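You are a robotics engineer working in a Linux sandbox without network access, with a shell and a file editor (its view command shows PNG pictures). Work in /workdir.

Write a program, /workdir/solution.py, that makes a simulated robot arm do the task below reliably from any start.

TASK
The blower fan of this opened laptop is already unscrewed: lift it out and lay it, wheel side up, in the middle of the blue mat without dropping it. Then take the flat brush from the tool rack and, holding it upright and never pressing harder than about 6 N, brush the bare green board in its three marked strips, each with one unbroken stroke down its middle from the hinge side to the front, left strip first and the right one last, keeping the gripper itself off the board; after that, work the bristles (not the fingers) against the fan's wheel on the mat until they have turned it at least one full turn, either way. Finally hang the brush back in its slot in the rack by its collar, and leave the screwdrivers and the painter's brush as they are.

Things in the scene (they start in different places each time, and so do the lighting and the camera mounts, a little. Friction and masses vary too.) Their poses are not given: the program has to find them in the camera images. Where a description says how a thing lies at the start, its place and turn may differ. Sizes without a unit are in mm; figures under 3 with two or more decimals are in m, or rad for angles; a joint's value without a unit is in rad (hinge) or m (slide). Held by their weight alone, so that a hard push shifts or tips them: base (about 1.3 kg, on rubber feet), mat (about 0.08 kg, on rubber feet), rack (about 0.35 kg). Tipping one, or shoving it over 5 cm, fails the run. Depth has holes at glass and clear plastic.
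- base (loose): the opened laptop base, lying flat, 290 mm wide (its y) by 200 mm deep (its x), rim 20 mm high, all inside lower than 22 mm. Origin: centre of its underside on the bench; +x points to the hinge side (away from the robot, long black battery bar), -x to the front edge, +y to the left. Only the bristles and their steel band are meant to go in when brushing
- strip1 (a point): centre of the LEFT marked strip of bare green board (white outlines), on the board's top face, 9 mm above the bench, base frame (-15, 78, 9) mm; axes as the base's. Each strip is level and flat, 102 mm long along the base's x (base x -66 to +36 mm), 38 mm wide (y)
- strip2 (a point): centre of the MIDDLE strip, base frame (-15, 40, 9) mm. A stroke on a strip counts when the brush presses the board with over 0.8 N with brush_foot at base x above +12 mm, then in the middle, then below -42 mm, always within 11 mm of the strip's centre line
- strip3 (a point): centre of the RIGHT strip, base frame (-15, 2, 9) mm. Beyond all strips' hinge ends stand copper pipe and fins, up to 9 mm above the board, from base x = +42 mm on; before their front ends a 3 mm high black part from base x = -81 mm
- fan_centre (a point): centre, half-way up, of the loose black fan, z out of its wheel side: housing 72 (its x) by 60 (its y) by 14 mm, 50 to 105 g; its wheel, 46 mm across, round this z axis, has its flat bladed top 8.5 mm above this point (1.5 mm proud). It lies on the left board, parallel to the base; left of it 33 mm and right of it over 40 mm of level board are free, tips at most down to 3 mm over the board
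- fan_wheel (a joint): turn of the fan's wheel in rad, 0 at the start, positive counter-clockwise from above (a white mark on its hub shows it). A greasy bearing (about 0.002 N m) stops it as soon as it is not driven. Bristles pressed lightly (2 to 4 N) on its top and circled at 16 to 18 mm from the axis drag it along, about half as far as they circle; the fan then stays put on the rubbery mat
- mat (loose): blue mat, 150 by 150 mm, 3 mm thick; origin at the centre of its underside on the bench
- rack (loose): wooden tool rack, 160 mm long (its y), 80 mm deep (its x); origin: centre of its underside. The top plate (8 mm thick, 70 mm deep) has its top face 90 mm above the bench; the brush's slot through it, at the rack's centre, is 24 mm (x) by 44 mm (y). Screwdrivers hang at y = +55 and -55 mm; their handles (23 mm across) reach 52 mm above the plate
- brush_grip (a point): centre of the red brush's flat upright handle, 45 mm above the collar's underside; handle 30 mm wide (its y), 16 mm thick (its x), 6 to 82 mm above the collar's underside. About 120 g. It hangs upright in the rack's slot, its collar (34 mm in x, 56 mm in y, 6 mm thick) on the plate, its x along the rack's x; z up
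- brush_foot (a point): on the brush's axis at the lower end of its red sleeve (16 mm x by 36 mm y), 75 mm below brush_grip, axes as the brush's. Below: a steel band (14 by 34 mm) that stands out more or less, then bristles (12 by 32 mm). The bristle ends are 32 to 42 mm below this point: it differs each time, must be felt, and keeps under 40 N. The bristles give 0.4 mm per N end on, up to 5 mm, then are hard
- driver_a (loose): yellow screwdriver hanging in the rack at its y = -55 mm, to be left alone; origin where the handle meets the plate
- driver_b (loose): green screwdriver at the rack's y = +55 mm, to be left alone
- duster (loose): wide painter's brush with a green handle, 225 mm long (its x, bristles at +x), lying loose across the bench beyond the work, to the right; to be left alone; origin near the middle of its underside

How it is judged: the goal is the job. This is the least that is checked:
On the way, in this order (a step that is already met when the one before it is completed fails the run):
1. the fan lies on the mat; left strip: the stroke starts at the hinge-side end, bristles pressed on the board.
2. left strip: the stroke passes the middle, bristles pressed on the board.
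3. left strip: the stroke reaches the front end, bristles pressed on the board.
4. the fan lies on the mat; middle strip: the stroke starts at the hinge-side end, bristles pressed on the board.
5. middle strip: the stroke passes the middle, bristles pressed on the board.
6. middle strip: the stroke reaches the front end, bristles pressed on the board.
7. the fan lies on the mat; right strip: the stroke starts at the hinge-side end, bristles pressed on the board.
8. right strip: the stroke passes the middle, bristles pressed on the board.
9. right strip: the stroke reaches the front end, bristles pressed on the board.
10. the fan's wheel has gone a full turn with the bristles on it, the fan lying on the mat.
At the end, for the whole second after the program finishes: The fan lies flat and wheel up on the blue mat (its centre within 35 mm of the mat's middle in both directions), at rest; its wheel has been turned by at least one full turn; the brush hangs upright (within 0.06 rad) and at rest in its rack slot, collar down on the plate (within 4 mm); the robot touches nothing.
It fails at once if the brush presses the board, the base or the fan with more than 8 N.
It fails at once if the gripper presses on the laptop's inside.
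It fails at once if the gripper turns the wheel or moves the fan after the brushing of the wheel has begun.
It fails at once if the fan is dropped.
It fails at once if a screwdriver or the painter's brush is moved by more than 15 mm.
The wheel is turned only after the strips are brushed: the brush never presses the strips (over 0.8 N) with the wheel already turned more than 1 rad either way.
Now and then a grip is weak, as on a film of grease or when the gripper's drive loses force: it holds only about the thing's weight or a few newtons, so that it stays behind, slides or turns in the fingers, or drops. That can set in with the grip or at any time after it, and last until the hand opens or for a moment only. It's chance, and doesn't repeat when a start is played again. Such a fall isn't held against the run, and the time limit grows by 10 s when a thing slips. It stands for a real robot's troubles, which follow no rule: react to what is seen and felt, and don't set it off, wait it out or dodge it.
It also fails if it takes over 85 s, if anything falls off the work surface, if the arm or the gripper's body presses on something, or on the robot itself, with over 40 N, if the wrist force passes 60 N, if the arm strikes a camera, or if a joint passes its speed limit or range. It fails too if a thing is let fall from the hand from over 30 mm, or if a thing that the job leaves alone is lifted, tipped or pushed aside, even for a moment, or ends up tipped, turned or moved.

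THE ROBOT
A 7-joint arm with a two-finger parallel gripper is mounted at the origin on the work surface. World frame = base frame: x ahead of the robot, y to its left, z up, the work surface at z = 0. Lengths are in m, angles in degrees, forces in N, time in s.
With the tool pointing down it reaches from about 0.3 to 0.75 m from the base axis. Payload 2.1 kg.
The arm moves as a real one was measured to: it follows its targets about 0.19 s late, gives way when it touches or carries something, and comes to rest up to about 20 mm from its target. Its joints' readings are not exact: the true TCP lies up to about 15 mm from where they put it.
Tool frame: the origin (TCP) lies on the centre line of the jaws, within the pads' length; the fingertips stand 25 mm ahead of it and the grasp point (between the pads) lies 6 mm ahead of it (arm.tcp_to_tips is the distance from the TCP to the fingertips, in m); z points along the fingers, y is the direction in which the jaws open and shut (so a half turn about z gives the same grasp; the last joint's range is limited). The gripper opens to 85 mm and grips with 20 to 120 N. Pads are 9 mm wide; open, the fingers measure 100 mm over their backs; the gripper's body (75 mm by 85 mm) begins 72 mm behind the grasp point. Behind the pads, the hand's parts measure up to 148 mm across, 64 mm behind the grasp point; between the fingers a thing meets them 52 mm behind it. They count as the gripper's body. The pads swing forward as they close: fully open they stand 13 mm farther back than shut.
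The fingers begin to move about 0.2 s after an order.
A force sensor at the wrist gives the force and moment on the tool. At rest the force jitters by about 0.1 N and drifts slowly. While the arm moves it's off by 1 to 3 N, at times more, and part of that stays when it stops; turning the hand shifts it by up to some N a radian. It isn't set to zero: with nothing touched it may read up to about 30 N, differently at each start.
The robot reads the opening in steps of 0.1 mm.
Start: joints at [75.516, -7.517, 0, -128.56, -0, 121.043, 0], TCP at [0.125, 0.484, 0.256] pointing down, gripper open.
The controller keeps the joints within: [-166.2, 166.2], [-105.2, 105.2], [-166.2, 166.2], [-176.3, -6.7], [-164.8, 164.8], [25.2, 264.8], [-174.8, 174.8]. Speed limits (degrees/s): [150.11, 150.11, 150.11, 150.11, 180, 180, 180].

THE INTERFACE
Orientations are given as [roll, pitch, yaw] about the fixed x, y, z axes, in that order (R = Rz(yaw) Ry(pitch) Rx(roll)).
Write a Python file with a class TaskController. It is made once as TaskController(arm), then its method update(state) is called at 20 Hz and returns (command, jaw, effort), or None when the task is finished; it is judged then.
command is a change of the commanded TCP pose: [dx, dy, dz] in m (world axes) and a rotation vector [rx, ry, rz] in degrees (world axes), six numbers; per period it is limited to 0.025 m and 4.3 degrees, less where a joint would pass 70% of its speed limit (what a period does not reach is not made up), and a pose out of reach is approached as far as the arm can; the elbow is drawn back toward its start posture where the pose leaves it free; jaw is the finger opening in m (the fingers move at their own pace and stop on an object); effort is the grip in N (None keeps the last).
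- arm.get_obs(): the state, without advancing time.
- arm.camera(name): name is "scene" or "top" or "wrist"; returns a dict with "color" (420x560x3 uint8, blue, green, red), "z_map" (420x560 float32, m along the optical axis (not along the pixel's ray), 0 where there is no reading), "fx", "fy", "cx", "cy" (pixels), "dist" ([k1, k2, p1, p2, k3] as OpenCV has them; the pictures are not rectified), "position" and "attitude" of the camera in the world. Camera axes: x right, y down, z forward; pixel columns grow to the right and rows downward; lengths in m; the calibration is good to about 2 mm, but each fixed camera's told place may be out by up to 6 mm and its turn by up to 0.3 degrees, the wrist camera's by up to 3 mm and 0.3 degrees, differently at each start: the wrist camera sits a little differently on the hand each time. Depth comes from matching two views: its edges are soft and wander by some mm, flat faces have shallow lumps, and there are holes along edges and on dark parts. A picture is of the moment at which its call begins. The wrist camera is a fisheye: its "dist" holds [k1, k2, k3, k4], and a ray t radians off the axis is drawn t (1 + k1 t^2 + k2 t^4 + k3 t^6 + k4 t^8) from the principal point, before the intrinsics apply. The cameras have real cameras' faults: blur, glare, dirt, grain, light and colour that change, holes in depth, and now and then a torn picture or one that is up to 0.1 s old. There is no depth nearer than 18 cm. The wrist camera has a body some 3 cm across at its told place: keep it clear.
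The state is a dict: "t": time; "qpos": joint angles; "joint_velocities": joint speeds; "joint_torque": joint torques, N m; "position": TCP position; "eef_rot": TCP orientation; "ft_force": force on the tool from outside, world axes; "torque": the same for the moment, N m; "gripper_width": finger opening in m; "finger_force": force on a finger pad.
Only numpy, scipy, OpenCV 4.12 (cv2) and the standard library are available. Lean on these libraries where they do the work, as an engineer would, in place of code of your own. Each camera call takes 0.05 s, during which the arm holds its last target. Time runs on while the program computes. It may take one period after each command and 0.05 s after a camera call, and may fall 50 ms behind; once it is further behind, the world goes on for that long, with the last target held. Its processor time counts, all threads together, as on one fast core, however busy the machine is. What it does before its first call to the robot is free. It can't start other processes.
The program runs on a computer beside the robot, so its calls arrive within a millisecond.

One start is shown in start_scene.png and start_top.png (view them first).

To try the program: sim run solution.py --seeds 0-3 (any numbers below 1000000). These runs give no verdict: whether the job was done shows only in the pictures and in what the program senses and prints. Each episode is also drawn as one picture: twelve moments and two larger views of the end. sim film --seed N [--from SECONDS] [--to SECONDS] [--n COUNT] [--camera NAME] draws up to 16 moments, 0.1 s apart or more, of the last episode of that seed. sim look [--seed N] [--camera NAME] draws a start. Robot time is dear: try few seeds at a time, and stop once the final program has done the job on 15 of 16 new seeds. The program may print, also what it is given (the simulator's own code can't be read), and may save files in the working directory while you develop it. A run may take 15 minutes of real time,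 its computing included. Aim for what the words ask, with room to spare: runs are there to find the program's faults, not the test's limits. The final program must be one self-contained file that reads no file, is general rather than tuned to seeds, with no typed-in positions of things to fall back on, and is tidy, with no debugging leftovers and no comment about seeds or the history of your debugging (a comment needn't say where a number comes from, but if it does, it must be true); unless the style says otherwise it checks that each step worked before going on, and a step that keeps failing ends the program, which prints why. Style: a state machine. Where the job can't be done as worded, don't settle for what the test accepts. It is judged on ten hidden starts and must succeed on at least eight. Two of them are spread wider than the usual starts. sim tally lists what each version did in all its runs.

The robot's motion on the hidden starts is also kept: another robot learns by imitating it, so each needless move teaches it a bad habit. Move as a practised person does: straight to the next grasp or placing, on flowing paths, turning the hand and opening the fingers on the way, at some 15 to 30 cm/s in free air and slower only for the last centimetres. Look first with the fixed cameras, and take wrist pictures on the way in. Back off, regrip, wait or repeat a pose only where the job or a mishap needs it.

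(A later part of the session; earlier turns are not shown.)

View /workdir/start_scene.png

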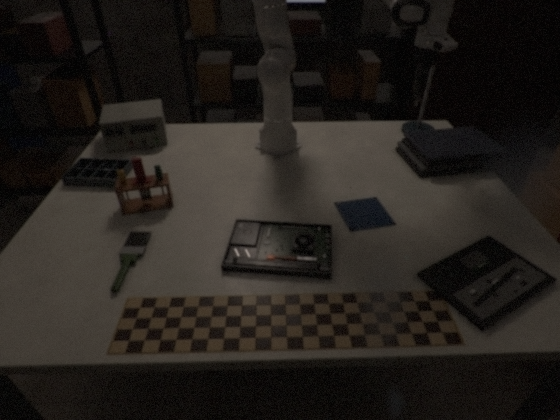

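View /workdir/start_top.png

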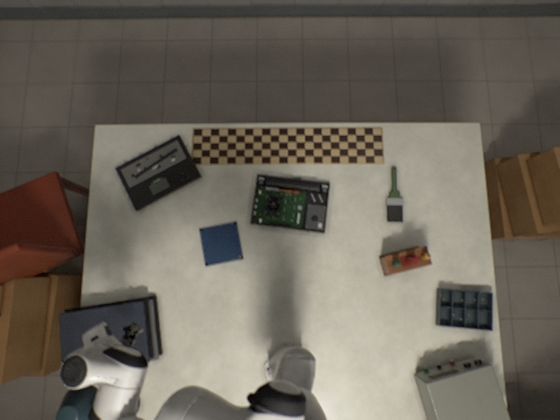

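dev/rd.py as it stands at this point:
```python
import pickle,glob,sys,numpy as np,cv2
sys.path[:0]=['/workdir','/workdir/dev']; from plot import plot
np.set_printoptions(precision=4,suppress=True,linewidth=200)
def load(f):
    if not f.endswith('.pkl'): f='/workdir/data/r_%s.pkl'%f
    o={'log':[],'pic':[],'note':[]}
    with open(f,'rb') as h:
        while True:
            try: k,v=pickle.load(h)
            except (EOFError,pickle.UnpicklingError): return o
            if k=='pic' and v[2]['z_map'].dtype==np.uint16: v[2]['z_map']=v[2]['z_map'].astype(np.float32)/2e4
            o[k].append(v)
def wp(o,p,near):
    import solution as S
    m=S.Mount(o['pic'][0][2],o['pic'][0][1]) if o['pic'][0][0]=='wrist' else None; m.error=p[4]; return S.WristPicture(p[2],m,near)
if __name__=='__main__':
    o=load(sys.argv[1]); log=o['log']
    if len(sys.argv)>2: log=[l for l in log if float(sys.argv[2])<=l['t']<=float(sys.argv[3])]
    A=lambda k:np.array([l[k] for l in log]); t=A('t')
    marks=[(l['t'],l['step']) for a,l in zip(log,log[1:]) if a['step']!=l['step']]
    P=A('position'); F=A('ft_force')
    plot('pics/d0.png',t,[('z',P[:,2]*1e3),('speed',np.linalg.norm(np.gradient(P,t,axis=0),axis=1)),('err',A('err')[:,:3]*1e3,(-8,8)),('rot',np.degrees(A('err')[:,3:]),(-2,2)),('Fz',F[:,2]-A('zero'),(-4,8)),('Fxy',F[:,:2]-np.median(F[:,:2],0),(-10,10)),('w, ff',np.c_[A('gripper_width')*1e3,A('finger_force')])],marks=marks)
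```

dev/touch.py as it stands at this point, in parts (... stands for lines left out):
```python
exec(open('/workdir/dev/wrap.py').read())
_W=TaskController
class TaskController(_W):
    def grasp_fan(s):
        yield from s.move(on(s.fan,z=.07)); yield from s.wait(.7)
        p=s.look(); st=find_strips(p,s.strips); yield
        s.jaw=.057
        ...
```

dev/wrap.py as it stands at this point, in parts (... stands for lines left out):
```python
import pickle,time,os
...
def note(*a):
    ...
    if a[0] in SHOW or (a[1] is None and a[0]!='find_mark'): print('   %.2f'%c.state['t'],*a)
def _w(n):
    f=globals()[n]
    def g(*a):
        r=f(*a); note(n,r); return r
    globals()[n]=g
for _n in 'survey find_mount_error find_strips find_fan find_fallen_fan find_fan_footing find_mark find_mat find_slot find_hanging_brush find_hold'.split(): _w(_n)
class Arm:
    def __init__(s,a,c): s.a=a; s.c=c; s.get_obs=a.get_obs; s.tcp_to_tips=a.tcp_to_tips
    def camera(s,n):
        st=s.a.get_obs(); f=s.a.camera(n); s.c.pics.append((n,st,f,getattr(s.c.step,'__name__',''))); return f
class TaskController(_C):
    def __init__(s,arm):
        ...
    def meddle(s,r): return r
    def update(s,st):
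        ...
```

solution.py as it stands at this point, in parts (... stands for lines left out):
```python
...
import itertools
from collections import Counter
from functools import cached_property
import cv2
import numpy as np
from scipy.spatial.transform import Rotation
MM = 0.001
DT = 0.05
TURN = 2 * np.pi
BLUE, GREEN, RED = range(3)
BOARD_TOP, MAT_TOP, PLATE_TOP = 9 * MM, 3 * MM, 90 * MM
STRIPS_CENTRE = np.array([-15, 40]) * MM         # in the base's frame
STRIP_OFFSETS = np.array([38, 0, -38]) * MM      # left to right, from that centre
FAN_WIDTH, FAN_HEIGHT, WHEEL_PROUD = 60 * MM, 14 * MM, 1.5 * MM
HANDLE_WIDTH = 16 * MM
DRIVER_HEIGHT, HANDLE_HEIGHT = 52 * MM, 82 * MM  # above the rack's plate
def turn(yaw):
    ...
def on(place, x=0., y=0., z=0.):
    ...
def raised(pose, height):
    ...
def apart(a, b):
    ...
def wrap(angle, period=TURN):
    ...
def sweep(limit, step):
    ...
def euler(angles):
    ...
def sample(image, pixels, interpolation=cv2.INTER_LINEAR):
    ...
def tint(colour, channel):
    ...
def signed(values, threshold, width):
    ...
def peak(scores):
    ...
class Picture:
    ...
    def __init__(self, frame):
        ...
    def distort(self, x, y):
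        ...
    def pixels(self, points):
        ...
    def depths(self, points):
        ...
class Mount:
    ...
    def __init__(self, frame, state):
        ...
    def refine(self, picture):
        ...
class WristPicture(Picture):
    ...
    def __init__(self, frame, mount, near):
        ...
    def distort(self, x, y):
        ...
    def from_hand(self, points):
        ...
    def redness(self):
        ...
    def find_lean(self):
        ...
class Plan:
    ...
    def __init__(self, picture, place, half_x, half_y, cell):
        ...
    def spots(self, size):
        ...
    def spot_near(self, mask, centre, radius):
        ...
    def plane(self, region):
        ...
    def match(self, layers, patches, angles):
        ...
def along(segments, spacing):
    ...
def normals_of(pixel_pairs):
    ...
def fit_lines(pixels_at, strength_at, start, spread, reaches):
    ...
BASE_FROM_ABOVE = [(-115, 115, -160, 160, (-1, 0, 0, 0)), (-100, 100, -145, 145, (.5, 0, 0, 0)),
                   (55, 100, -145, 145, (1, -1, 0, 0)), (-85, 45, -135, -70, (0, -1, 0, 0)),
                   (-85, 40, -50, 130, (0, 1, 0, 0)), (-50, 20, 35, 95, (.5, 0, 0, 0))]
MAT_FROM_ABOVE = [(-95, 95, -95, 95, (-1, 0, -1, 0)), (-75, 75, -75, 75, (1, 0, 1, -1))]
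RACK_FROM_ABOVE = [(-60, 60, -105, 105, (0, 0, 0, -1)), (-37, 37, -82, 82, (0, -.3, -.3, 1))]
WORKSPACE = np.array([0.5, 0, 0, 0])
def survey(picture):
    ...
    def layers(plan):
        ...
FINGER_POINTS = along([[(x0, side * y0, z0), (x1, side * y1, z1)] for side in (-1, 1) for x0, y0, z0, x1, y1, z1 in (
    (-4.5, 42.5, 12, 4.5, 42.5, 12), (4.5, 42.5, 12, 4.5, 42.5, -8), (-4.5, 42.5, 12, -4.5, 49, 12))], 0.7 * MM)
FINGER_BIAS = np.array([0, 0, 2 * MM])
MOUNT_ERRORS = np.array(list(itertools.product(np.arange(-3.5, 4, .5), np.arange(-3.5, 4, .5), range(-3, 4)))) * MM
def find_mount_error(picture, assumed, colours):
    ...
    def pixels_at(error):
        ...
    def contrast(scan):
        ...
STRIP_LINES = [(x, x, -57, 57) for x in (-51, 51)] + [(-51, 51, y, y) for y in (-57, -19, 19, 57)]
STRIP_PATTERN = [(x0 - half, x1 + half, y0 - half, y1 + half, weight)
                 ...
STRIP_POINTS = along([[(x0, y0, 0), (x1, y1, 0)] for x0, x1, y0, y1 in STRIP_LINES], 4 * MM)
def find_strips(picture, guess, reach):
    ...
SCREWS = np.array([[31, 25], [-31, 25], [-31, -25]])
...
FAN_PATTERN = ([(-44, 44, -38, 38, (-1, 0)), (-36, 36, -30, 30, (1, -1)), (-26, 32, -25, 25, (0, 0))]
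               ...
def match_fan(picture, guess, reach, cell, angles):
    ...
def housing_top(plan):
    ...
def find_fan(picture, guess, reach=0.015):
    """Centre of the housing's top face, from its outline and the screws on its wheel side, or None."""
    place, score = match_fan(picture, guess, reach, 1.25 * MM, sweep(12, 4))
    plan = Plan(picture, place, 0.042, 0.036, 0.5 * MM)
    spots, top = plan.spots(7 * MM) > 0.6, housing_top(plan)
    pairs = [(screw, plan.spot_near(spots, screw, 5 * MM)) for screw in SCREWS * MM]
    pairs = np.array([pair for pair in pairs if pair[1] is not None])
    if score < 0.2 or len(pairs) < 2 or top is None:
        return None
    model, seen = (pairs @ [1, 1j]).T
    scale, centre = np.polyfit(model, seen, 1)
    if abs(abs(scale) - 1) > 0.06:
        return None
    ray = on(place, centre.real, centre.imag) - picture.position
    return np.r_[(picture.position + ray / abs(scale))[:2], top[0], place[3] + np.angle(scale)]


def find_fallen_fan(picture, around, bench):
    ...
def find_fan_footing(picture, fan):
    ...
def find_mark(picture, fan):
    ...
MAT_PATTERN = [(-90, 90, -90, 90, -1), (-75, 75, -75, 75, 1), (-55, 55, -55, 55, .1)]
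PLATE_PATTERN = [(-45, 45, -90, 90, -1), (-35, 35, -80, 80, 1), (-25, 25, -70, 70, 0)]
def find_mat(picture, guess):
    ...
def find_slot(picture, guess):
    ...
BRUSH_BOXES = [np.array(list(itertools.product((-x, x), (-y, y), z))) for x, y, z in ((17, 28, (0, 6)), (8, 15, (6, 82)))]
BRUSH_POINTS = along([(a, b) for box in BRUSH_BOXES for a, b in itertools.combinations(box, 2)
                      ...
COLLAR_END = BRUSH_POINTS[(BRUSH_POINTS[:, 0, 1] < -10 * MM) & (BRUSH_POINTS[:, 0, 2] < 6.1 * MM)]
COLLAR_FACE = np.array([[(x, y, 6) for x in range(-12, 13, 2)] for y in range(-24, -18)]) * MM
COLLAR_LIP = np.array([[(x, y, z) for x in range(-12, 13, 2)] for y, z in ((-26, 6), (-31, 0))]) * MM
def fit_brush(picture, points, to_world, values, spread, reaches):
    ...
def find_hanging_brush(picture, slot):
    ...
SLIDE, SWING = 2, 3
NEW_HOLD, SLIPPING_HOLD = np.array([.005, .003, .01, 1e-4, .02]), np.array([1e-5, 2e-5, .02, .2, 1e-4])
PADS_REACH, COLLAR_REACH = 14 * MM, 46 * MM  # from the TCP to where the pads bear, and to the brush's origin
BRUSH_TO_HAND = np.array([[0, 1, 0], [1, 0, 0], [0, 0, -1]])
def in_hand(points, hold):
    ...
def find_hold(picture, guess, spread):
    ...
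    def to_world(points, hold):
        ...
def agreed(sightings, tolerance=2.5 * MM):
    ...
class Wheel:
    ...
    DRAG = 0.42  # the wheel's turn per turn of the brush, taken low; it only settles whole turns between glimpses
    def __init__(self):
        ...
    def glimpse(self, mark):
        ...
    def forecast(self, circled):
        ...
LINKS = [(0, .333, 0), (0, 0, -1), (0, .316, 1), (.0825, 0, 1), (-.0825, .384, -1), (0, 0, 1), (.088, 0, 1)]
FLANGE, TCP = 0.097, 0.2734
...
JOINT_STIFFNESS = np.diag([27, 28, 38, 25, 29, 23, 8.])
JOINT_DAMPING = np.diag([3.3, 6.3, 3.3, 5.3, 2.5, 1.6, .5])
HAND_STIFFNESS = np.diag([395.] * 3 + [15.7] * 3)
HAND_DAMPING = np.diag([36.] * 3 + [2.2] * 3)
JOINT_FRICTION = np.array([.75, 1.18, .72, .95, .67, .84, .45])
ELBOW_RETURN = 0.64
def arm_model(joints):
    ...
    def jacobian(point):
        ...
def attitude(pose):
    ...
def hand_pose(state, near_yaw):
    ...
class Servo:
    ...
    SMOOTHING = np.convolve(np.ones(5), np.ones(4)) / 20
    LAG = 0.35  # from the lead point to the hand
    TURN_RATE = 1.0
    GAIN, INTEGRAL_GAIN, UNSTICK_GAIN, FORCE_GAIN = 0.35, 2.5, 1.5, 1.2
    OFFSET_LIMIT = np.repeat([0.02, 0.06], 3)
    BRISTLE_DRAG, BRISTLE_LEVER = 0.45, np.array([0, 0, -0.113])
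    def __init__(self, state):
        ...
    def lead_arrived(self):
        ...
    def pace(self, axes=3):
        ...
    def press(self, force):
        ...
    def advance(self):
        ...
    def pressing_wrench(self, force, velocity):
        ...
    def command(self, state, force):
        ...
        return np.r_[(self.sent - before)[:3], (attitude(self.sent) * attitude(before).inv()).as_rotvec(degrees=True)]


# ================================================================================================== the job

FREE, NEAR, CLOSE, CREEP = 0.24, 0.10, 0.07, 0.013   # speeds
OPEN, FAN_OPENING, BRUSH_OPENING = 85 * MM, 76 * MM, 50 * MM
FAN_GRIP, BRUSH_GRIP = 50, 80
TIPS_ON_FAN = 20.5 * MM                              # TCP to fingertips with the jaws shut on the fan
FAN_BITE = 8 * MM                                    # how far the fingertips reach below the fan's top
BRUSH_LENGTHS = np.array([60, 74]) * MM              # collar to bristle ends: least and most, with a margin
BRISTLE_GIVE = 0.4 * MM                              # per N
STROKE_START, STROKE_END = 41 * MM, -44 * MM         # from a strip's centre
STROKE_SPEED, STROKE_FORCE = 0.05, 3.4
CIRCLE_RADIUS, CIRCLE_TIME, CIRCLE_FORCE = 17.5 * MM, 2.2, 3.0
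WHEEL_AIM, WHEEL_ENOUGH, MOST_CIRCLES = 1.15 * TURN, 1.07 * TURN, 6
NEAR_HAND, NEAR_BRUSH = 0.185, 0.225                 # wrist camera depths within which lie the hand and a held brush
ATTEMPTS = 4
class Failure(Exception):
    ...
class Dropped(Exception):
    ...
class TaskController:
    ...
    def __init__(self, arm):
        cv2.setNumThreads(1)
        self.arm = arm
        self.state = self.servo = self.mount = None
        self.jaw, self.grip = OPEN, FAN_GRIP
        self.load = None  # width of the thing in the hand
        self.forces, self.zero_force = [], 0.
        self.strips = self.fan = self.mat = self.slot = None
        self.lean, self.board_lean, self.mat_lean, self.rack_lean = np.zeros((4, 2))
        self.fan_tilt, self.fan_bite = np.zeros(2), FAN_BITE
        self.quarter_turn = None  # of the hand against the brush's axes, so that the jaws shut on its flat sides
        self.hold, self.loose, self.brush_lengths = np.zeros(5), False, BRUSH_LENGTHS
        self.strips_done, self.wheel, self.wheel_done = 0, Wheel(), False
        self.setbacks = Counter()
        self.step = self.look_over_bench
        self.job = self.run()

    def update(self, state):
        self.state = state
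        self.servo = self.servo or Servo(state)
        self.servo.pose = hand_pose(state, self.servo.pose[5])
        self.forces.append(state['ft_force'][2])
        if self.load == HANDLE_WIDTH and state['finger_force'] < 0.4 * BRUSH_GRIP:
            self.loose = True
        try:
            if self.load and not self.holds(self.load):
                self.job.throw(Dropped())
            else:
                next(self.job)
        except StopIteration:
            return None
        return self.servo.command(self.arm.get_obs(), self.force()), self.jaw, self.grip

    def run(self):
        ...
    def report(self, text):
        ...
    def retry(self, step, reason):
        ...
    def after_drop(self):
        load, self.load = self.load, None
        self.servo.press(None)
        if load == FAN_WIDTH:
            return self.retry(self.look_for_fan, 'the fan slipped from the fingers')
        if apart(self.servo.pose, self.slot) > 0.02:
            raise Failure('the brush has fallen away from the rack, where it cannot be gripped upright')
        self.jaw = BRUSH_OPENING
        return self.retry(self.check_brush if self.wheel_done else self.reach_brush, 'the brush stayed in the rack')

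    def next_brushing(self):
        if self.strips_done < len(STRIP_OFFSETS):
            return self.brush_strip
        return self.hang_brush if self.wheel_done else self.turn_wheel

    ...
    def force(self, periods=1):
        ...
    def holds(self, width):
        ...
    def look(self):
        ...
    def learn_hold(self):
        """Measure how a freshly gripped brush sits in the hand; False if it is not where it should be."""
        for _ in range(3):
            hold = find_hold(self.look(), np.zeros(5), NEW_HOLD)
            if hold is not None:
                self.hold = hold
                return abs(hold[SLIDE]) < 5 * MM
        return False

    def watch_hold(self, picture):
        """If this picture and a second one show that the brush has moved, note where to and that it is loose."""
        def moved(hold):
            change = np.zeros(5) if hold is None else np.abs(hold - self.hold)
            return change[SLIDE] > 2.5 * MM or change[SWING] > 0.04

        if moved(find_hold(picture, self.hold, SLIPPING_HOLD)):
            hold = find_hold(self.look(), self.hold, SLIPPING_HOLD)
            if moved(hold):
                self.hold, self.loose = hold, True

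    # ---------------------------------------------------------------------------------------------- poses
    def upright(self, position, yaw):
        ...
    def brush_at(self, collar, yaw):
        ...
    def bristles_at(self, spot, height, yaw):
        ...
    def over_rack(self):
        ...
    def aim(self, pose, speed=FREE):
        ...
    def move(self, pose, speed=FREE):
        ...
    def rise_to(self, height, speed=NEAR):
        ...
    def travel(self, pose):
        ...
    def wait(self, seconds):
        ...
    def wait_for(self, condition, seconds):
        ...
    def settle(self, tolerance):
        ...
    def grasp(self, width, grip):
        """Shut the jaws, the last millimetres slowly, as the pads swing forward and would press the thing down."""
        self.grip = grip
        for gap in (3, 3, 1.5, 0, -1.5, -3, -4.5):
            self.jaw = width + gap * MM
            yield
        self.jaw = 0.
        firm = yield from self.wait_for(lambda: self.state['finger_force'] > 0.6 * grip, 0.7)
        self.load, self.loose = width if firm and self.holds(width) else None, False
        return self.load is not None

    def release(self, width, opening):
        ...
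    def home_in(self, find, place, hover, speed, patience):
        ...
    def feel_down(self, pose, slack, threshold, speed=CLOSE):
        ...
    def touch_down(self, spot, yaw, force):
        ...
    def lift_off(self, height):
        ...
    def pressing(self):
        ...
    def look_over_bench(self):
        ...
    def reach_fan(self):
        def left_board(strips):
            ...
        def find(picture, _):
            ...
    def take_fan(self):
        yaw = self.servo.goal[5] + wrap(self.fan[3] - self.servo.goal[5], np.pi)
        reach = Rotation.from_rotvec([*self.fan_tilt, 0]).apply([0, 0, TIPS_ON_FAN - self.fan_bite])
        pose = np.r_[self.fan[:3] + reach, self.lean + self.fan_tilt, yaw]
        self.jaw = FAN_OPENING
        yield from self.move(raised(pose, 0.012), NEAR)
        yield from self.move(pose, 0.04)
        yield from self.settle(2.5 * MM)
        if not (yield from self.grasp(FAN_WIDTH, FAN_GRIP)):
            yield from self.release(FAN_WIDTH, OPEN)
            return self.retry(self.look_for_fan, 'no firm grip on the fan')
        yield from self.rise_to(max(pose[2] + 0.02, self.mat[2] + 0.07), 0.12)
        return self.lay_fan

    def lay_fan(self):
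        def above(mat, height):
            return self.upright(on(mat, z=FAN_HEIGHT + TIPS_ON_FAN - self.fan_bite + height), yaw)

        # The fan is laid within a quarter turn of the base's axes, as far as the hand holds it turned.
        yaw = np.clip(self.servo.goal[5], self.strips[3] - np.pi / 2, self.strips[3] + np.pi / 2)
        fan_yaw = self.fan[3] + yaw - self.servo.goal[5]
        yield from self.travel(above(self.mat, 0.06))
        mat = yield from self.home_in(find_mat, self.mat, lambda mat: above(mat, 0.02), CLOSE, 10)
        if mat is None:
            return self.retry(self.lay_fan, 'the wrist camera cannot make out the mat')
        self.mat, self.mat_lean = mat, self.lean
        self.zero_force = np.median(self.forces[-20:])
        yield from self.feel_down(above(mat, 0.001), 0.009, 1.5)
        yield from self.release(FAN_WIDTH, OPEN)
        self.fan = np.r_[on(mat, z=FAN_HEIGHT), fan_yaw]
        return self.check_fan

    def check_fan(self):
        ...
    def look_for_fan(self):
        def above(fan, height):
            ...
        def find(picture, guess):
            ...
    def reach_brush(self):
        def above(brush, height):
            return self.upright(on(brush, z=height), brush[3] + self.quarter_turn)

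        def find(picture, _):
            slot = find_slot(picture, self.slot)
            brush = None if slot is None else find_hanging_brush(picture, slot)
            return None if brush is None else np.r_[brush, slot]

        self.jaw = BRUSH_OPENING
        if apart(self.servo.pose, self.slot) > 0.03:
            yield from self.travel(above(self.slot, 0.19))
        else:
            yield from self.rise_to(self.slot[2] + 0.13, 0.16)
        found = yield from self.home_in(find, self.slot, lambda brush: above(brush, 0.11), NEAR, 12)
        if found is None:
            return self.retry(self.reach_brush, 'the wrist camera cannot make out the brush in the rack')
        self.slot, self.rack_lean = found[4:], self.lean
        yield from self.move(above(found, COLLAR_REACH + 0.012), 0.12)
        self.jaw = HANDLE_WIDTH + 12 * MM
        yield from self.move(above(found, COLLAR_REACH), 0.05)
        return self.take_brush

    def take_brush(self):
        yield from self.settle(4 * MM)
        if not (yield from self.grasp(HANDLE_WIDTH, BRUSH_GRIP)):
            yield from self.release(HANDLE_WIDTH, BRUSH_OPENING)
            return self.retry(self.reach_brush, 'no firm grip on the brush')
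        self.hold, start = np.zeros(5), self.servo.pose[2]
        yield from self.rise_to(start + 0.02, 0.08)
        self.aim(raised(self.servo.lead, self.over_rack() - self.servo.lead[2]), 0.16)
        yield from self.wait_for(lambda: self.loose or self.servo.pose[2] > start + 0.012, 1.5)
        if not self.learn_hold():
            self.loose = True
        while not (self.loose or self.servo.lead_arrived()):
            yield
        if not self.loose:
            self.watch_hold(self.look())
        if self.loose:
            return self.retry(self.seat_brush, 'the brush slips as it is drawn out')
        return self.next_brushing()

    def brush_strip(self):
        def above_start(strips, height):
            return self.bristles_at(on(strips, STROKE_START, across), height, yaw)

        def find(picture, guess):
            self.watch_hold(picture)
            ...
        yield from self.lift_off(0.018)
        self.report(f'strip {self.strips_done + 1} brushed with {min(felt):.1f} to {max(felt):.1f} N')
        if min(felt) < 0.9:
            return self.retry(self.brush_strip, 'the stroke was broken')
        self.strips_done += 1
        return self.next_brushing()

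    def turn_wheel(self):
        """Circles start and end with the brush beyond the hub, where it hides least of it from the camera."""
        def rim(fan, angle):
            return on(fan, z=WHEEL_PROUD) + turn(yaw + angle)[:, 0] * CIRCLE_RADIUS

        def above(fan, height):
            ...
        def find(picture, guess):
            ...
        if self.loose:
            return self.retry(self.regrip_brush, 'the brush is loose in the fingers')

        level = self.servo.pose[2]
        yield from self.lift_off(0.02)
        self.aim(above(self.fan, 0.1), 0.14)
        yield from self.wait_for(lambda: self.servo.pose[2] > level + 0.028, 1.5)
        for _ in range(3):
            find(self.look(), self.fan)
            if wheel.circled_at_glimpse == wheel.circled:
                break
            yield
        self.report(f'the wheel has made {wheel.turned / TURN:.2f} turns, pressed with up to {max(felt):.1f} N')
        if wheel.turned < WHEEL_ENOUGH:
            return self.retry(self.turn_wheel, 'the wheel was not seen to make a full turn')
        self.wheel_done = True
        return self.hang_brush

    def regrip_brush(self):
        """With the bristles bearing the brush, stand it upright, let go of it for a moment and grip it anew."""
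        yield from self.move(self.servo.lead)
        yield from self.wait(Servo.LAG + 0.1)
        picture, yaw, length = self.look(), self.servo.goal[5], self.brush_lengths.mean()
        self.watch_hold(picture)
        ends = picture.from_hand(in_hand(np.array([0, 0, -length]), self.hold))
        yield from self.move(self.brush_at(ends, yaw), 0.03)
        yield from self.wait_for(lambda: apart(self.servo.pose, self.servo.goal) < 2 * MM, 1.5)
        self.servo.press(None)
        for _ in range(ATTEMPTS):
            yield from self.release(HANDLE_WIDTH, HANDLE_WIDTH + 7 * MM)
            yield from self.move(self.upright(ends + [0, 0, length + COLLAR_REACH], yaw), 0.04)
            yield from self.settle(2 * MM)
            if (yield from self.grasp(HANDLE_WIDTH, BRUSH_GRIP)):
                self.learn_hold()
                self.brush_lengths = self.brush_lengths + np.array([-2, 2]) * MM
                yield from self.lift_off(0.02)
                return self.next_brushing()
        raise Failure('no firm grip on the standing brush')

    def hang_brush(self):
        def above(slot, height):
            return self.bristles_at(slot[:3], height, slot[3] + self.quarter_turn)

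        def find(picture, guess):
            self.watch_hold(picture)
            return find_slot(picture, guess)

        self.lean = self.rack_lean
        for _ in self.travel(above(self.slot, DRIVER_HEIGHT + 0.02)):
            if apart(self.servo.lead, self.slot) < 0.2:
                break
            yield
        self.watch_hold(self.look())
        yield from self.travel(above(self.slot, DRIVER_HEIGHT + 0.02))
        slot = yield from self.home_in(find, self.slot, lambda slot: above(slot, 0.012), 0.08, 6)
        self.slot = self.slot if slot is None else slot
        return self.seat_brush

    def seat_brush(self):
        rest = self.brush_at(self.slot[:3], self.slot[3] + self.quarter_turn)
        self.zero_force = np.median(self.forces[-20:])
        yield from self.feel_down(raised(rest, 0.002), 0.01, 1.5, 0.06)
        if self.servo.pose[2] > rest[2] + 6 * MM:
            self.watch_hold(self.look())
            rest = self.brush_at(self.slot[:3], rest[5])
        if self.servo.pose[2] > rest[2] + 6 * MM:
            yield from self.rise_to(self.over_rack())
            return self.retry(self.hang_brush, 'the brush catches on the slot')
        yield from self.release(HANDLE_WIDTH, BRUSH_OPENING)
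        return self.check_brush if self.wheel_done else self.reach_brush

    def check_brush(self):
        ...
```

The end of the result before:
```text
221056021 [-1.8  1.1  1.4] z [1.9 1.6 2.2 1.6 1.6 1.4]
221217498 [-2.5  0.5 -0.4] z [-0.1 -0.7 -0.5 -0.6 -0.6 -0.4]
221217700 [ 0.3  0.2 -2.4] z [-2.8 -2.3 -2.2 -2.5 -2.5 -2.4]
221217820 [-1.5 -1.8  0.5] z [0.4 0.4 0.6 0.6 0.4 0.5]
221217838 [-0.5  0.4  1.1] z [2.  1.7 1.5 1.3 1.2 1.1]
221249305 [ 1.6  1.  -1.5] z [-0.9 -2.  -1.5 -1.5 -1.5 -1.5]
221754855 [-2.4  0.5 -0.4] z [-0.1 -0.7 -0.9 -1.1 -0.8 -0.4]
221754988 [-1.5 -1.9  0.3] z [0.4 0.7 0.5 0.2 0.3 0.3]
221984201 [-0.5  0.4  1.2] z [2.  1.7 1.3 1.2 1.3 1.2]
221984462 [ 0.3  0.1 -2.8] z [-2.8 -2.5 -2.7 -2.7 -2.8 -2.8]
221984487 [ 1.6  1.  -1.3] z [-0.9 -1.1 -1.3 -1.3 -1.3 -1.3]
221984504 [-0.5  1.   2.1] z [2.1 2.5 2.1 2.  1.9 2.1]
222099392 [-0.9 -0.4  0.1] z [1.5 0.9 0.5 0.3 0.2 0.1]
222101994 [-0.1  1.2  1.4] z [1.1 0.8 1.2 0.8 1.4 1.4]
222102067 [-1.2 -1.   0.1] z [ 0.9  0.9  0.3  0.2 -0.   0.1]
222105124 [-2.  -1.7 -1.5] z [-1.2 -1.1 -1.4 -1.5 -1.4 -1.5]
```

```bash
cd /workdir; cat > dev/mis_a.py <<'E'
exec(open('/workdir/dev/wrap.py').read())
_W=TaskController; SHOW=('find_fallen_fan','find_fan_footing')
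class TaskController(_W):
    did=set(); n=0
    def meddle(s,r):
        name=s.step.__name__; c,j,e=r
        if name=='lay_fan' and 'fan' not in s.did and s.load:
            s.n+=1
            if s.n>DROP: j=.065
        if name=='look_for_fan': s.did.add('fan')
        if name=='brush_strip' and s.strips_done==1 and s.servo.pressure and 'st' not in s.did and s.servo.pace(2)>.04:
            s.did.add('st'); s.k=5
        if name=='turn_wheel' and s.wheel.circled>8 and 'wh' not in s.did:
            s.did.add('wh'); s.loose=True
        if getattr(s,'k',0)>0: s.k-=1; j=.0165
        return c,j,e
DROP=8
E
sim run dev/wrap.py --seeds 3; sim run dev/mis_a.py --seeds 5-6
```

```text
seed 3: ran (48.07 s, 0.22 s of it while the program computed)
  peaks (forces smoothed over 0.04 s; joint_speed as a share of its limit): {'wrist_N': 5.83, 'joint_speed': 0.3}
  printed:
    /workdir/data/r_222636881.pkl
      9.7 s  the fan lies wheel up, 0 mm from the middle of the mat
     21.7 s  strip 1 brushed with 2.4 to 3.5 N
     25.5 s  strip 2 brushed with 2.5 to 3.4 N
     29.2 s  strip 3 brushed with 2.5 to 3.8 N
     40.1 s  the wheel has made 1.40 turns, pressed with up to 3.9 N
     46.7 s  done: the brush hangs 1.5 mm from the middle of its slot
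seed 3 drawn, picture: /workdir/pics/film_29_3.png
1 run
seed 5: ran (26.7 s, 0.8 s of it while the program computed)
  peaks (forces smoothed over 0.04 s; joint_speed as a share of its limit): {'wrist_N': 4.7, 'joint_speed': 0.36}
  printed:
    /workdir/data/r_222752119.pkl
       10.49 find_fan None
       10.59 find_fan None
       10.69 find_fan None
       10.79 find_fan None
     10.9 s  the fan is not seen in the middle of the mat; going on with look_for_fan
       11.34 find_fallen_fan [ 0.3225 -0.2701  0.0077  0.7908]
       12.54 find_fan None
       12.74 find_fan None
       12.94 find_fan None
       13.14 find_fan None
       13.34 find_fan None
       13.54 find_fan None
       13.74 find_fan None
       13.94 find_fan None
       14.14 find_fan None
       14.34 find_fan None
     14.4 s  the fan is not seen lying wheel up; going on with look_for_fan
       15.34 find_fallen_fan [ 0.3179 -0.2711  0.0071 -2.3575]
       15.78 find_fan None
       15.98 find_fan None
       16.18 find_fan None
       16.38 find_fan None
       16.58 find_fan None
       16.78 find_fan None
       16.98 find_fan None
       17.18 find_fan None
       17.38 find_fan None
       17.58 find_fan None
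     17.7 s  the fan is not seen lying wheel up; going on with look_for_fan
       18.58 find_fallen_fan [ 0.3544 -0.3215  0.007  -0.9205]
       20.26 find_fan None
       20.46 find_fan None
       20.66 find_fan None
       20.86 find_fan None
       21.06 find_fan None
       21.26 find_fan None
       21.46 find_fan None
       21.66 find_fan None
       21.86 find_fan None
       22.06 find_fan None
     22.2 s  the fan is not seen lying wheel up; going on with look_for_fan
       23.06 find_fallen_fan [ 0.3602 -0.3273  0.0073  2.2233]
       23.50 find_fan None
       23.70 find_fan None
       23.90 find_fan None
       24.10 find_fan None
       24.30 find_fan None
       24.50 find_fan None
       24.70 find_fan None
       24.90 find_fan None
       25.10 find_fan None
       25.30 find_fan None
     25.4 s  stopped in look_for_fan: the fan is not seen lying wheel up (4 times)
seed 6: ran (29.3 s, 0.8 s of it while the program computed)
  peaks (forces smoothed over 0.04 s; joint_speed as a share of its limit): {'wrist_N': 4.35, 'joint_speed': 0.36}
  printed:
    /workdir/data/r_222752168.pkl
       10.79 find_fan None
       10.89 find_fan None
       10.99 find_fan None
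       11.09 find_fan None
     11.2 s  the fan is not seen in the middle of the mat; going on with look_for_fan
       11.64 find_fallen_fan [ 0.5147 -0.4239  0.0078  2.0601]
       12.92 find_fan None
       13.12 find_fan None
       13.32 find_fan None
       13.52 find_fan None
       13.72 find_fan None
       13.92 find_fan None
       14.12 find_fan None
       14.32 find_fan None
       14.52 find_fan None
       14.72 find_fan None
     14.8 s  the fan is not seen lying wheel up; going on with look_for_fan
       15.72 find_fan None
       15.72 find_fallen_fan [ 0.5829 -0.3617  0.0083  0.7858]
       17.26 find_fan None
       17.46 find_fan None
       17.66 find_fan None
       17.86 find_fan None
       18.06 find_fan None
       18.26 find_fan None
       18.46 find_fan None
       18.66 find_fan None
       18.86 find_fan None
       19.06 find_fan None
     19.2 s  the fan is not seen lying wheel up; going on with look_for_fan
       20.06 find_fan None
       20.06 find_fallen_fan [ 0.5215 -0.429   0.0087  2.0422]
       21.63 find_fan None
       21.83 find_fan None
       22.03 find_fan None
       22.23 find_fan None
       22.43 find_fan None
       22.63 find_fan None
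       22.83 find_fan None
       23.03 find_fan None
       23.23 find_fan None
       23.43 find_fan None
     23.5 s  the fan is not seen lying wheel up; going on with look_for_fan
       24.43 find_fan None
       24.43 find_fallen_fan [ 0.5011 -0.384   0.0096  0.3016]
       26.10 find_fan None
       26.30 find_fan None
       26.50 find_fan None
       26.70 find_fan None
       26.90 find_fan None
       27.10 find_fan None
       27.30 find_fan None
       27.50 find_fan None
       27.70 find_fan None
       27.90 find_fan None
     28.0 s  stopped in look_for_fan: the fan is not seen lying wheel up (4 times)
seed 5 drawn, picture: /workdir/pics/film_31_5.png
seed 6 drawn, picture: /workdir/pics/film_31_6.png
2 run
```

```bash
cd /workdir; python3 - <<'E'
s=open('solution.py').read()
def rep(a,b,n=1):
    global s
    assert s.count(a)>=1,a
    s=s.replace(a,b)
rep("if score < 0.2 or len(pairs) < 2 or top is None:","if score < 0.25 or len(pairs) < 2 or top is None or abs(top[0] - guess[2]) > 7 * MM:")
open('solution.py','w').write(s)
E
sed -i 's/if s.n>DROP: j=.065/if DROP<s.n<DROP+5: j=.065/' dev/mis_a.py; sim run dev/mis_a.py --seeds 5-6 | cut -c1-150
```

```text
seed 5: ran (61.26 s, 0.61 s of it while the program computed)
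  peaks (forces smoothed over 0.04 s; joint_speed as a share of its limit): {'wrist_N': 7.79, 'joint_speed': 0.27}
  printed:
    /workdir/data/r_222851129.pkl
      6.6 s  the fan slipped from the fingers; going on with look_for_fan
       7.51 find_fallen_fan [ 0.4893  0.0631  0.0323 -0.0851]
       8.01 find_fan_footing (array([-0.0984,  0.0514]), np.float64(0.012151340000546238))
       8.21 find_fan None
       8.41 find_fan_footing (array([-0.0959,  0.0517]), np.float64(0.01217707068634389))
       8.61 find_fan_footing (array([-0.0934,  0.0557]), np.float64(0.012323324542733091))
       8.81 find_fan_footing (array([-0.095 ,  0.0497]), np.float64(0.012384234399388317))
     14.6 s  the fan lies wheel up, 2 mm from the middle of the mat
     26.1 s  strip 1 brushed with 3.1 to 3.8 N
     28.4 s  the brush is loose in the fingers; going on with regrip_brush
     33.7 s  strip 2 brushed with 2.2 to 3.6 N
     37.5 s  strip 3 brushed with 2.8 to 3.3 N
     44.3 s  the brush is loose in the fingers; going on with regrip_brush
     53.2 s  the wheel has made 1.54 turns, pressed with up to 3.7 N
     59.9 s  done: the brush hangs 2.4 mm from the middle of its slot
seed 6: ran (54.53 s, 0.53 s of it while the program computed)
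  peaks (forces smoothed over 0.04 s; joint_speed as a share of its limit): {'wrist_N': 6.27, 'joint_speed': 0.31}
  printed:
    /workdir/data/r_222851264.pkl
      6.6 s  the fan slipped from the fingers; going on with look_for_fan
       7.52 find_fallen_fan [ 0.5496  0.0716  0.0308 -0.1221]
       8.03 find_fan_footing (array([-0.0332,  0.0577]), np.float64(0.01136382580736541))
       8.22 find_fan_footing (array([-0.0384,  0.0554]), np.float64(0.011121403994018566))
       8.43 find_fan_footing (array([-0.0327,  0.0576]), np.float64(0.010135499819322123))
       8.62 find_fan_footing (array([-0.0333,  0.0524]), np.float64(0.010116646170742826))
       8.82 find_fan_footing (array([-0.031 ,  0.0555]), np.float64(0.010277567397101284))
     14.7 s  the fan lies wheel up, 2 mm from the middle of the mat
     26.7 s  strip 1 brushed with 2.1 to 3.9 N
     29.0 s  the brush is loose in the fingers; going on with regrip_brush
     34.3 s  strip 2 brushed with 2.9 to 3.7 N
     38.1 s  strip 3 brushed with 2.6 to 3.9 N
     45.2 s  the brush is loose in the fingers; going on with regrip_brush
     49.1 s  the brush is loose in the fingers; going on with regrip_brush
     53.2 s  stopped in turn_wheel: the brush is loose in the fingers (4 times)
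seed 5 drawn, picture: /workdir/pics/film_33_5.png
seed 6 drawn, picture: /workdir/pics/film_33_6.png
2 run
```

```bash
cd /workdir; cat > dev/notes.py <<'E'
from rd import *
o=load(sys.argv[1])
for t,a in o['note']:
    if float(sys.argv[2])<t<float(sys.argv[3]) and (len(sys.argv)<5 or a[0] in sys.argv[4:]): print('%.2f'%t,*a)
E
python3 dev/notes.py 222851264 26 54 find_hold; python3 dev/rd.py 222851264 26 54; sim film --seed 6 --from 45 --to 53 --n 16 --camera wrist; python3 dev/notes.py 222851129 26 54 find_hold
```

View /workdir/pics/d0.png

```text
26.52 find_hold [ 0.0025 -0.0003 -0.0013  0.0024  0.0124]
27.27 find_hold [ 0.0025 -0.0003 -0.0015  0.0028  0.0124]
29.43 find_hold [ 0.0025 -0.0003 -0.0013  0.0042  0.0124]
30.57 find_hold [-0.0004 -0.0002 -0.0016  0.      0.014 ]
30.98 find_hold [-0.0004 -0.0002 -0.0019  0.0011  0.014 ]
32.23 find_hold [-0.0004 -0.0002 -0.0022  0.0037  0.014 ]
34.12 find_hold [-0.0004 -0.0002 -0.0018  0.0032  0.014 ]
34.88 find_hold [-0.0004 -0.0002 -0.0019 -0.0003  0.014 ]
37.88 find_hold [-0.0004 -0.0002 -0.0017  0.0045  0.014 ]
40.52 find_hold [-0.0004 -0.0002 -0.0023  0.0146  0.014 ]
40.73 find_hold [-0.0004 -0.0002 -0.0021  0.0052  0.014 ]
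40.92 find_hold [-0.0004 -0.0002 -0.0021  0.0107  0.014 ]
44.02 find_hold [-0.0004 -0.0002 -0.0024  0.0052  0.014 ]
44.58 find_hold [-0.0004 -0.0002 -0.0021  0.0148  0.014 ]
45.67 find_hold [-0.0004 -0.0002 -0.0022  0.0138  0.014 ]
46.58 find_hold [ 0.0001 -0.0006 -0.0003  0.      0.0159]
47.17 find_hold [ 0.0001 -0.0006 -0.0004  0.0012  0.0159]
47.38 find_hold [ 0.0001 -0.0006 -0.0007 -0.001   0.0159]
47.58 find_hold [ 0.0001 -0.0006 -0.0007 -0.0032  0.0159]
47.77 find_hold [ 0.0001 -0.0006 -0.0007  0.0007  0.0159]
49.08 find_hold [ 0.0001 -0.0006 -0.0006  0.0012  0.0159]
49.58 find_hold [ 0.0001 -0.0006 -0.0006 -0.0005  0.0159]
50.48 find_hold [ 0.0002 -0.0009 -0.0006  0.      0.0276]
51.08 find_hold [ 0.0002 -0.0009 -0.0008 -0.0006  0.0276]
51.27 find_hold [ 0.0002 -0.0009 -0.0006 -0.0071  0.0276]
51.48 find_hold [ 0.0002 -0.0009 -0.0007 -0.0011  0.0276]
53.17 find_hold [ 0.0002 -0.0009 -0.0008  0.0089  0.0276]
picture: /workdir/pics/part_1_6.png
26.66 find_hold [ 0.0028 -0.0002 -0.0009 -0.01    0.0088]
28.81 find_hold [ 0.0028 -0.0002 -0.0006 -0.0077  0.0088]
29.96 find_hold [-0.0006 -0.     -0.0003  0.      0.0024]
30.36 find_hold [-0.0006 -0.     -0.0009 -0.0015  0.0024]
31.61 find_hold [-0.0006 -0.     -0.001  -0.004   0.0024]
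33.51 find_hold [-0.0006 -0.     -0.0007 -0.0008  0.0024]
34.26 find_hold [-0.0006 -0.     -0.0009 -0.0021  0.0024]
37.26 find_hold [-0.0006 -0.     -0.0008 -0.0016  0.0024]
39.61 find_hold [-0.0006 -0.     -0.0008  0.0045  0.0024]
39.81 find_hold [-0.0006 -0.     -0.0008  0.0027  0.0024]
40.01 find_hold [-0.0006 -0.     -0.0009  0.0015  0.0024]
43.06 find_hold [-0.0006 -0.     -0.001   0.0053  0.0024]
43.56 find_hold [-0.0006 -0.     -0.0008  0.0048  0.0024]
44.71 find_hold [-0.0006 -0.     -0.0009  0.0035  0.0024]
45.61 find_hold [-0.     -0.0006  0.      0.      0.01  ]
46.21 find_hold [-0.     -0.0006 -0.0002 -0.0001  0.01  ]
46.41 find_hold [-0.     -0.0006 -0.0001  0.0007  0.01  ]
46.61 find_hold [-0.     -0.0006 -0.0001  0.0008  0.01  ]
46.81 find_hold [-0.     -0.0006 -0.0001  0.0004  0.01  ]
48.01 find_hold [-0.     -0.0006  0.     -0.0056  0.01  ]
50.06 find_hold [-0.     -0.0006 -0.0002 -0.0004  0.01  ]
50.56 find_hold [-0.     -0.0006 -0.0001 -0.0046  0.01  ]
52.21 find_hold [-0.     -0.0006 -0.0002 -0.0007  0.01  ]
53.21 find_hold [-0.     -0.0006 -0.0002 -0.0005  0.01  ]
```

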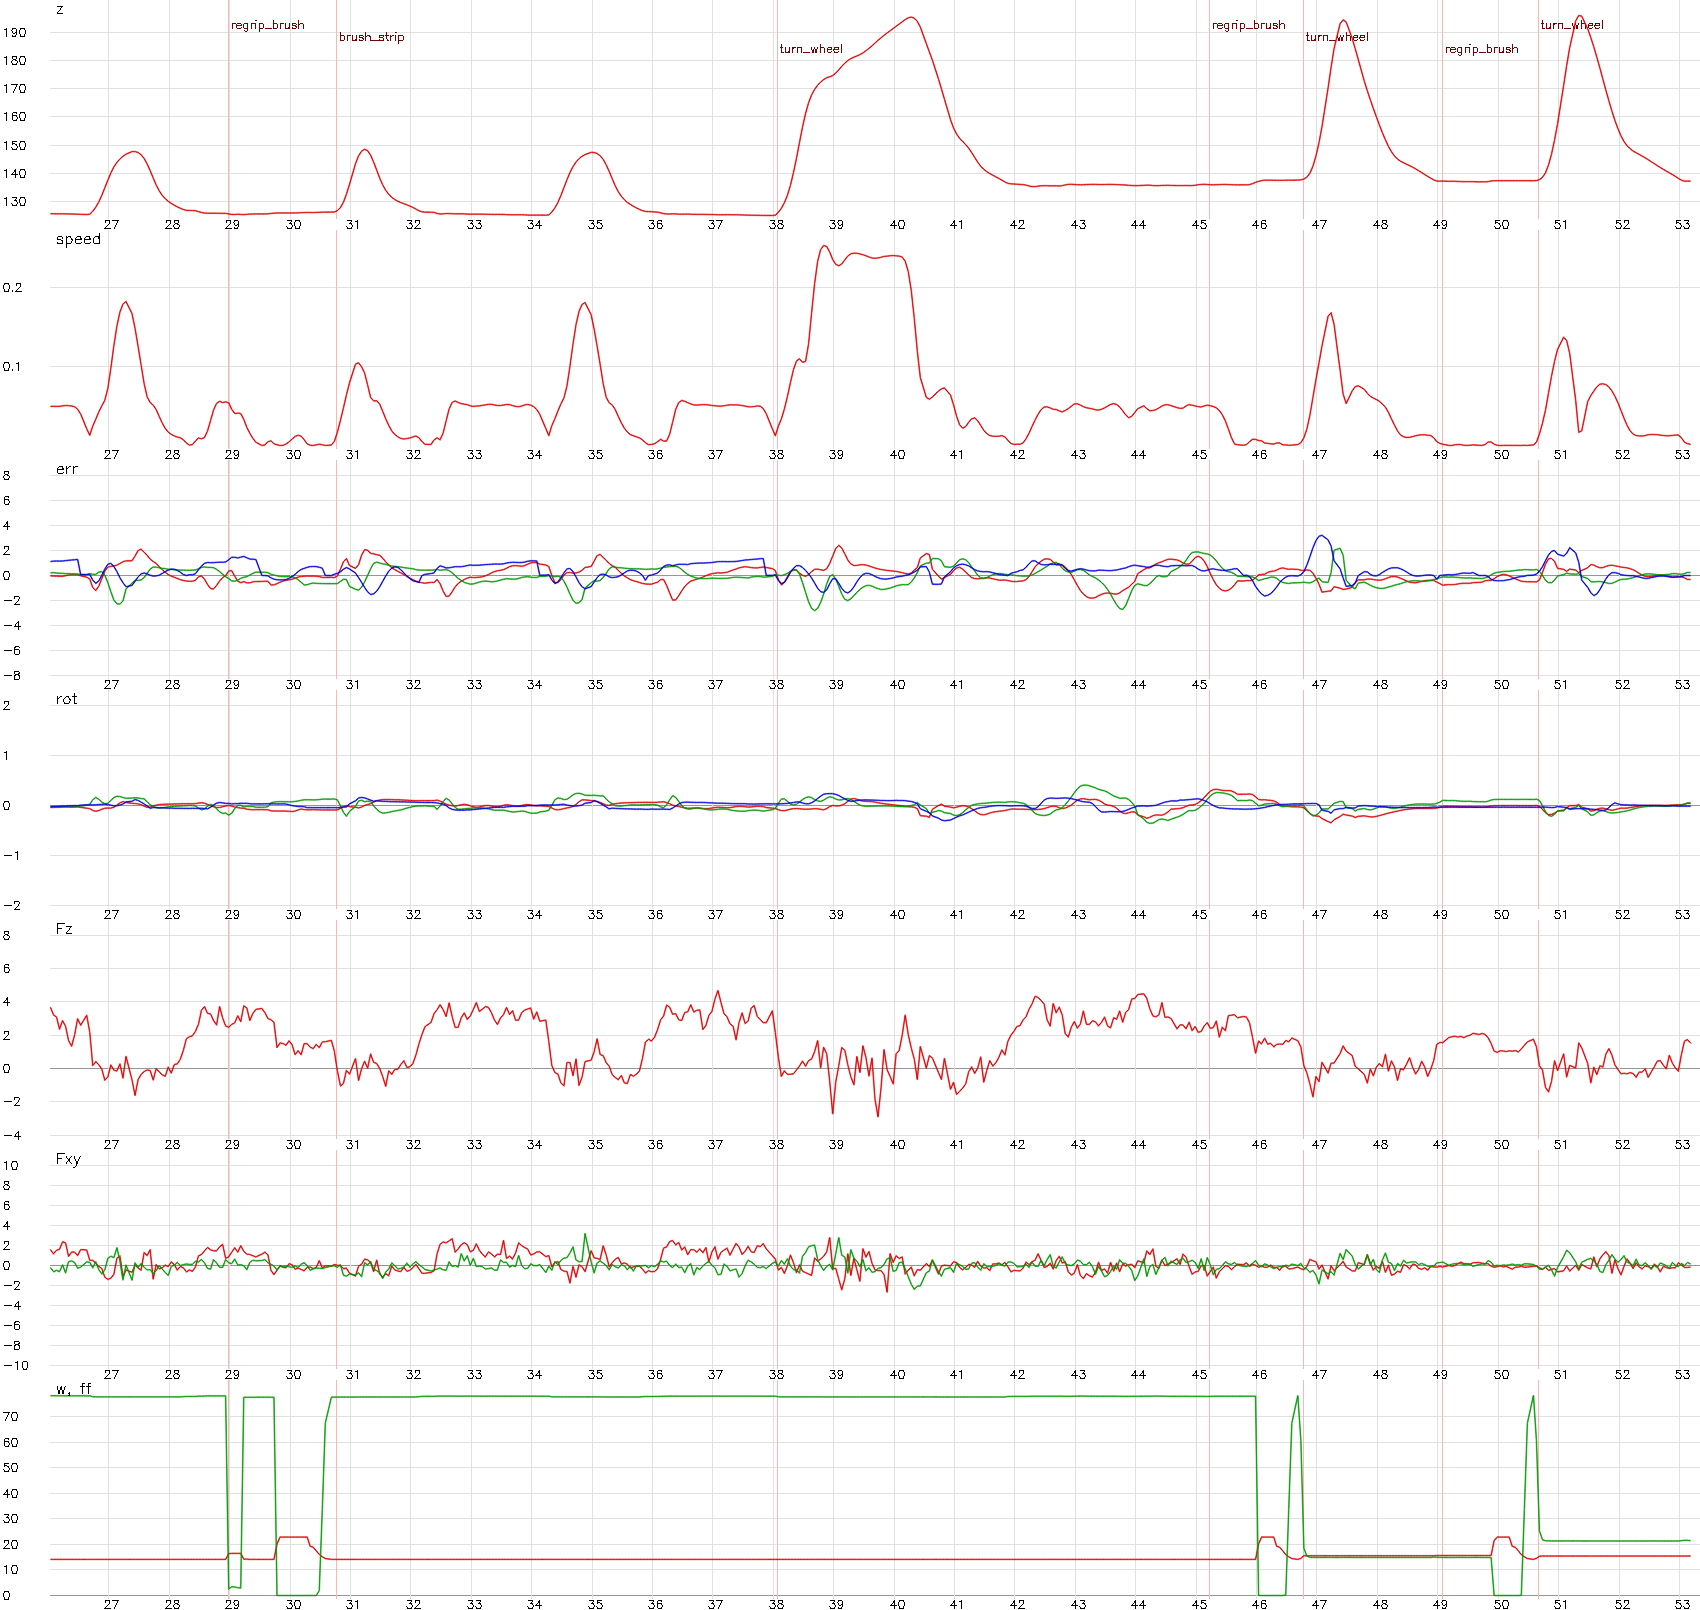

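```bash
cd /workdir; python3 - <<'E'
s=open('solution.py').read()
def rep(a,b,n=1):
    global s
    assert s.count(a)==1,a
    s=s.replace(a,b)
rep("""        if self.load == HANDLE_WIDTH and state['finger_force'] < 0.4 * BRUSH_GRIP:
            self.loose = True
""","""        if self.load and state['finger_force'] < self.least_grip:
            self.loose, self.grip = True, HARDEST_GRIP
""")
rep("FAN_GRIP, BRUSH_GRIP = 50, 80","FAN_GRIP, BRUSH_GRIP, HARDEST_GRIP = 50, 80, 120")
rep("self.jaw, self.grip = OPEN, FAN_GRIP\n","self.jaw, self.grip, self.least_grip = OPEN, FAN_GRIP, 0.\n")
rep("""        self.grip = grip
        for gap""","""        self.grip, self.least_grip = grip, 0.4 * grip
        for gap""")
rep("""        yield from self.rise_to(max(pose[2] + 0.02, self.mat[2] + 0.07), 0.12)
        return self.lay_fan
""","""        yield from self.rise_to(max(pose[2] + 0.02, self.mat[2] + 0.07), 0.12)
        if self.loose:
            yield from self.move(pose, NEAR)
            yield from self.wait(Servo.LAG + 0.1)
            yield from self.release(FAN_WIDTH, OPEN)
            return self.retry(self.look_for_fan, 'no firm grip on the fan')
        return self.lay_fan
""")
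a=s.index("        for _ in range(ATTEMPTS):\n            yield from self.release(HANDLE"); b=s.index("    def hang_brush")
s=s[:a]+'''        for _ in range(3):
            yield from self.release(HANDLE_WIDTH, HANDLE_WIDTH + 16 * MM)
            yield from self.move(self.upright(ends + [0, 0, length + COLLAR_REACH], yaw), 0.04)
            yield from self.wait(0.2)
            yield from self.settle(2 * MM)
            if (yield from self.grasp(HANDLE_WIDTH, BRUSH_GRIP)):
                self.learn_hold()
                if not (yield from self.wait_for(lambda: self.loose, 0.3)):
                    break
        if self.load is None:
            raise Failure('no grip on the standing brush')
        if self.loose:
            self.report('the grip stays weak; going on for as long as the brush keeps its place')
            self.least_grip, self.loose = 0., False
        self.brush_lengths = self.brush_lengths + np.array([-2, 2]) * MM
        yield from self.lift_off(0.02)
        return self.next_brushing()

'''+s[b:]
rep("firm = yield from self.wait_for(lambda: self.state['finger_force'] > 0.6 * grip, 0.7)\n        self.load, self.loose = width if firm and self.holds(width) else None, False",
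    "yield from self.wait_for(lambda: self.state['finger_force'] > 0.6 * grip, 0.5)\n        self.load, self.loose = width if self.holds(width) else None, False")
rep("""            yield from self.release(FAN_WIDTH, OPEN)
            return self.retry(self.look_for_fan, 'no firm grip on the fan')
        yield from self.rise_to""","""            return self.retry(self.look_for_fan, 'the jaws miss the fan')
        yield from self.rise_to""")
rep("""            yield from self.release(HANDLE_WIDTH, BRUSH_OPENING)
            return self.retry(self.reach_brush, 'no firm grip on the brush')""","""            return self.retry(self.reach_brush, 'the jaws miss the brush')""")
open('solution.py','w').write(s)
E
cat > dev/mis_b.py <<'E'
exec(open('/workdir/dev/wrap.py').read())
_W=TaskController; SHOW=('find_fallen_fan',)
class TaskController(_W):
    did=set(); n=Counter(); k=0
    def once(s,key,cond,k,j):
        if cond and key not in s.did: s.did.add(key); s.k=k; s.j=j; print('   meddle',key,s.state['t'])
    def meddle(s,r):
        name=s.step.__name__; c,j,e=r; s.n[name]+=1
        s.once('fan',name=='lay_fan' and s.n[name]>24,4,.065)
        s.once('draw',name=='take_brush' and s.load and s.servo.pose[2]>.15,3,.0175)
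        s.once('air',name=='brush_strip' and s.n[name]>14,1,.0168)
        s.once('home',name=='hang_brush' and s.n[name]>10,1,.0168)
        if s.k>0: s.k-=1; j=s.j
        return c,j,e
E
sim run dev/mis_b.py --seeds 7-8 | cut -c1-150
```

```text
seed 7: ran (77.63 s, 0.38 s of it while the program computed)
  peaks (forces smoothed over 0.04 s; joint_speed as a share of its limit): {'wrist_N': 12.44, 'joint_speed': 0.29}
  printed:
    /workdir/data/r_223057259.pkl
       meddle fan 6.825
      7.3 s  the fan slipped from the fingers; going on with look_for_fan
       8.07 find_fallen_fan [ 0.5418  0.351   0.0237 -0.1617]
     13.7 s  the fan lies wheel up, 0 mm from the middle of the mat
       meddle draw 19.475
     19.7 s  the brush slips as it is drawn out; going on with seat_brush
     20.0 s  the brush stayed in the rack; going on with reach_brush
     22.1 s  the brush slips as it is drawn out; going on with seat_brush
       meddle air 28.275
     31.7 s  the brush is loose in the fingers; going on with regrip_brush
     38.0 s  strip 1 brushed with 2.4 to 4.0 N
     39.2 s  the brush is loose in the fingers; going on with regrip_brush
       43.17 find_hold None
       45.08 find_hold None
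     45.3 s  strip 2 brushed with 2.6 to 4.0 N
       45.83 find_hold None
       48.88 find_hold None
     49.1 s  strip 3 brushed with 2.4 to 3.8 N
       51.33 find_hold None
       51.52 find_hold None
       51.73 find_hold None
       54.88 find_hold None
       55.42 find_hold None
       57.08 find_hold None
       57.62 find_hold None
       59.27 find_hold None
       59.83 find_hold None
       61.48 find_hold None
       62.48 find_hold None
     62.5 s  the wheel has made 1.53 turns, pressed with up to 4.1 N
       meddle home 63.025
       64.58 find_hold None
       65.88 find_hold None
       66.08 find_hold None
       66.28 find_hold None
       67.92 find_hold None
     69.3 s  the brush catches on the slot; going on with hang_brush
       69.28 find_hold None
       69.47 find_hold None
       69.67 find_hold None
       69.88 find_hold None
       70.08 find_hold None
       70.62 find_hold None
     71.3 s  the brush catches on the slot; going on with hang_brush
       71.33 find_hold None
       71.53 find_hold None
       71.72 find_hold None
       71.92 find_hold None
       72.12 find_hold None
       72.92 find_hold None
     73.8 s  the brush catches on the slot; going on with hang_brush
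       73.83 find_hold None
       74.03 find_hold None
       74.22 find_hold None
       74.42 find_hold None
       74.62 find_hold None
       75.42 find_hold None
     76.3 s  stopped in seat_brush: the brush catches on the slot (4 times)
seed 8: ran (61.36 s, 0.31 s of it while the program computed)
  peaks (forces smoothed over 0.04 s; joint_speed as a share of its limit): {'wrist_N': 3.98, 'joint_speed': 0.24}
  printed:
    /workdir/data/r_223057265.pkl
       meddle fan 6.7167
      7.2 s  the fan slipped from the fingers; going on with look_for_fan
       8.17 find_fallen_fan [ 0.5328 -0.1135  0.0198  0.0707]
     15.0 s  the fan lies wheel up, 1 mm from the middle of the mat
       meddle draw 20.6583
     20.9 s  the brush slips as it is drawn out; going on with seat_brush
     21.2 s  the brush stayed in the rack; going on with reach_brush
       meddle air 24.7583
     27.6 s  the brush is loose in the fingers; going on with regrip_brush
     33.9 s  strip 1 brushed with 2.9 to 4.0 N
     37.7 s  strip 2 brushed with 2.9 to 3.9 N
     41.5 s  strip 3 brushed with 2.7 to 3.8 N
     53.1 s  the wheel has made 1.26 turns, pressed with up to 4.2 N
       meddle home 53.6083
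     60.0 s  done: the brush hangs 3.1 mm from the middle of its slot
seed 7 drawn, picture: /workdir/pics/film_35_7.png
seed 8 drawn, picture: /workdir/pics/film_35_8.png
2 run
```

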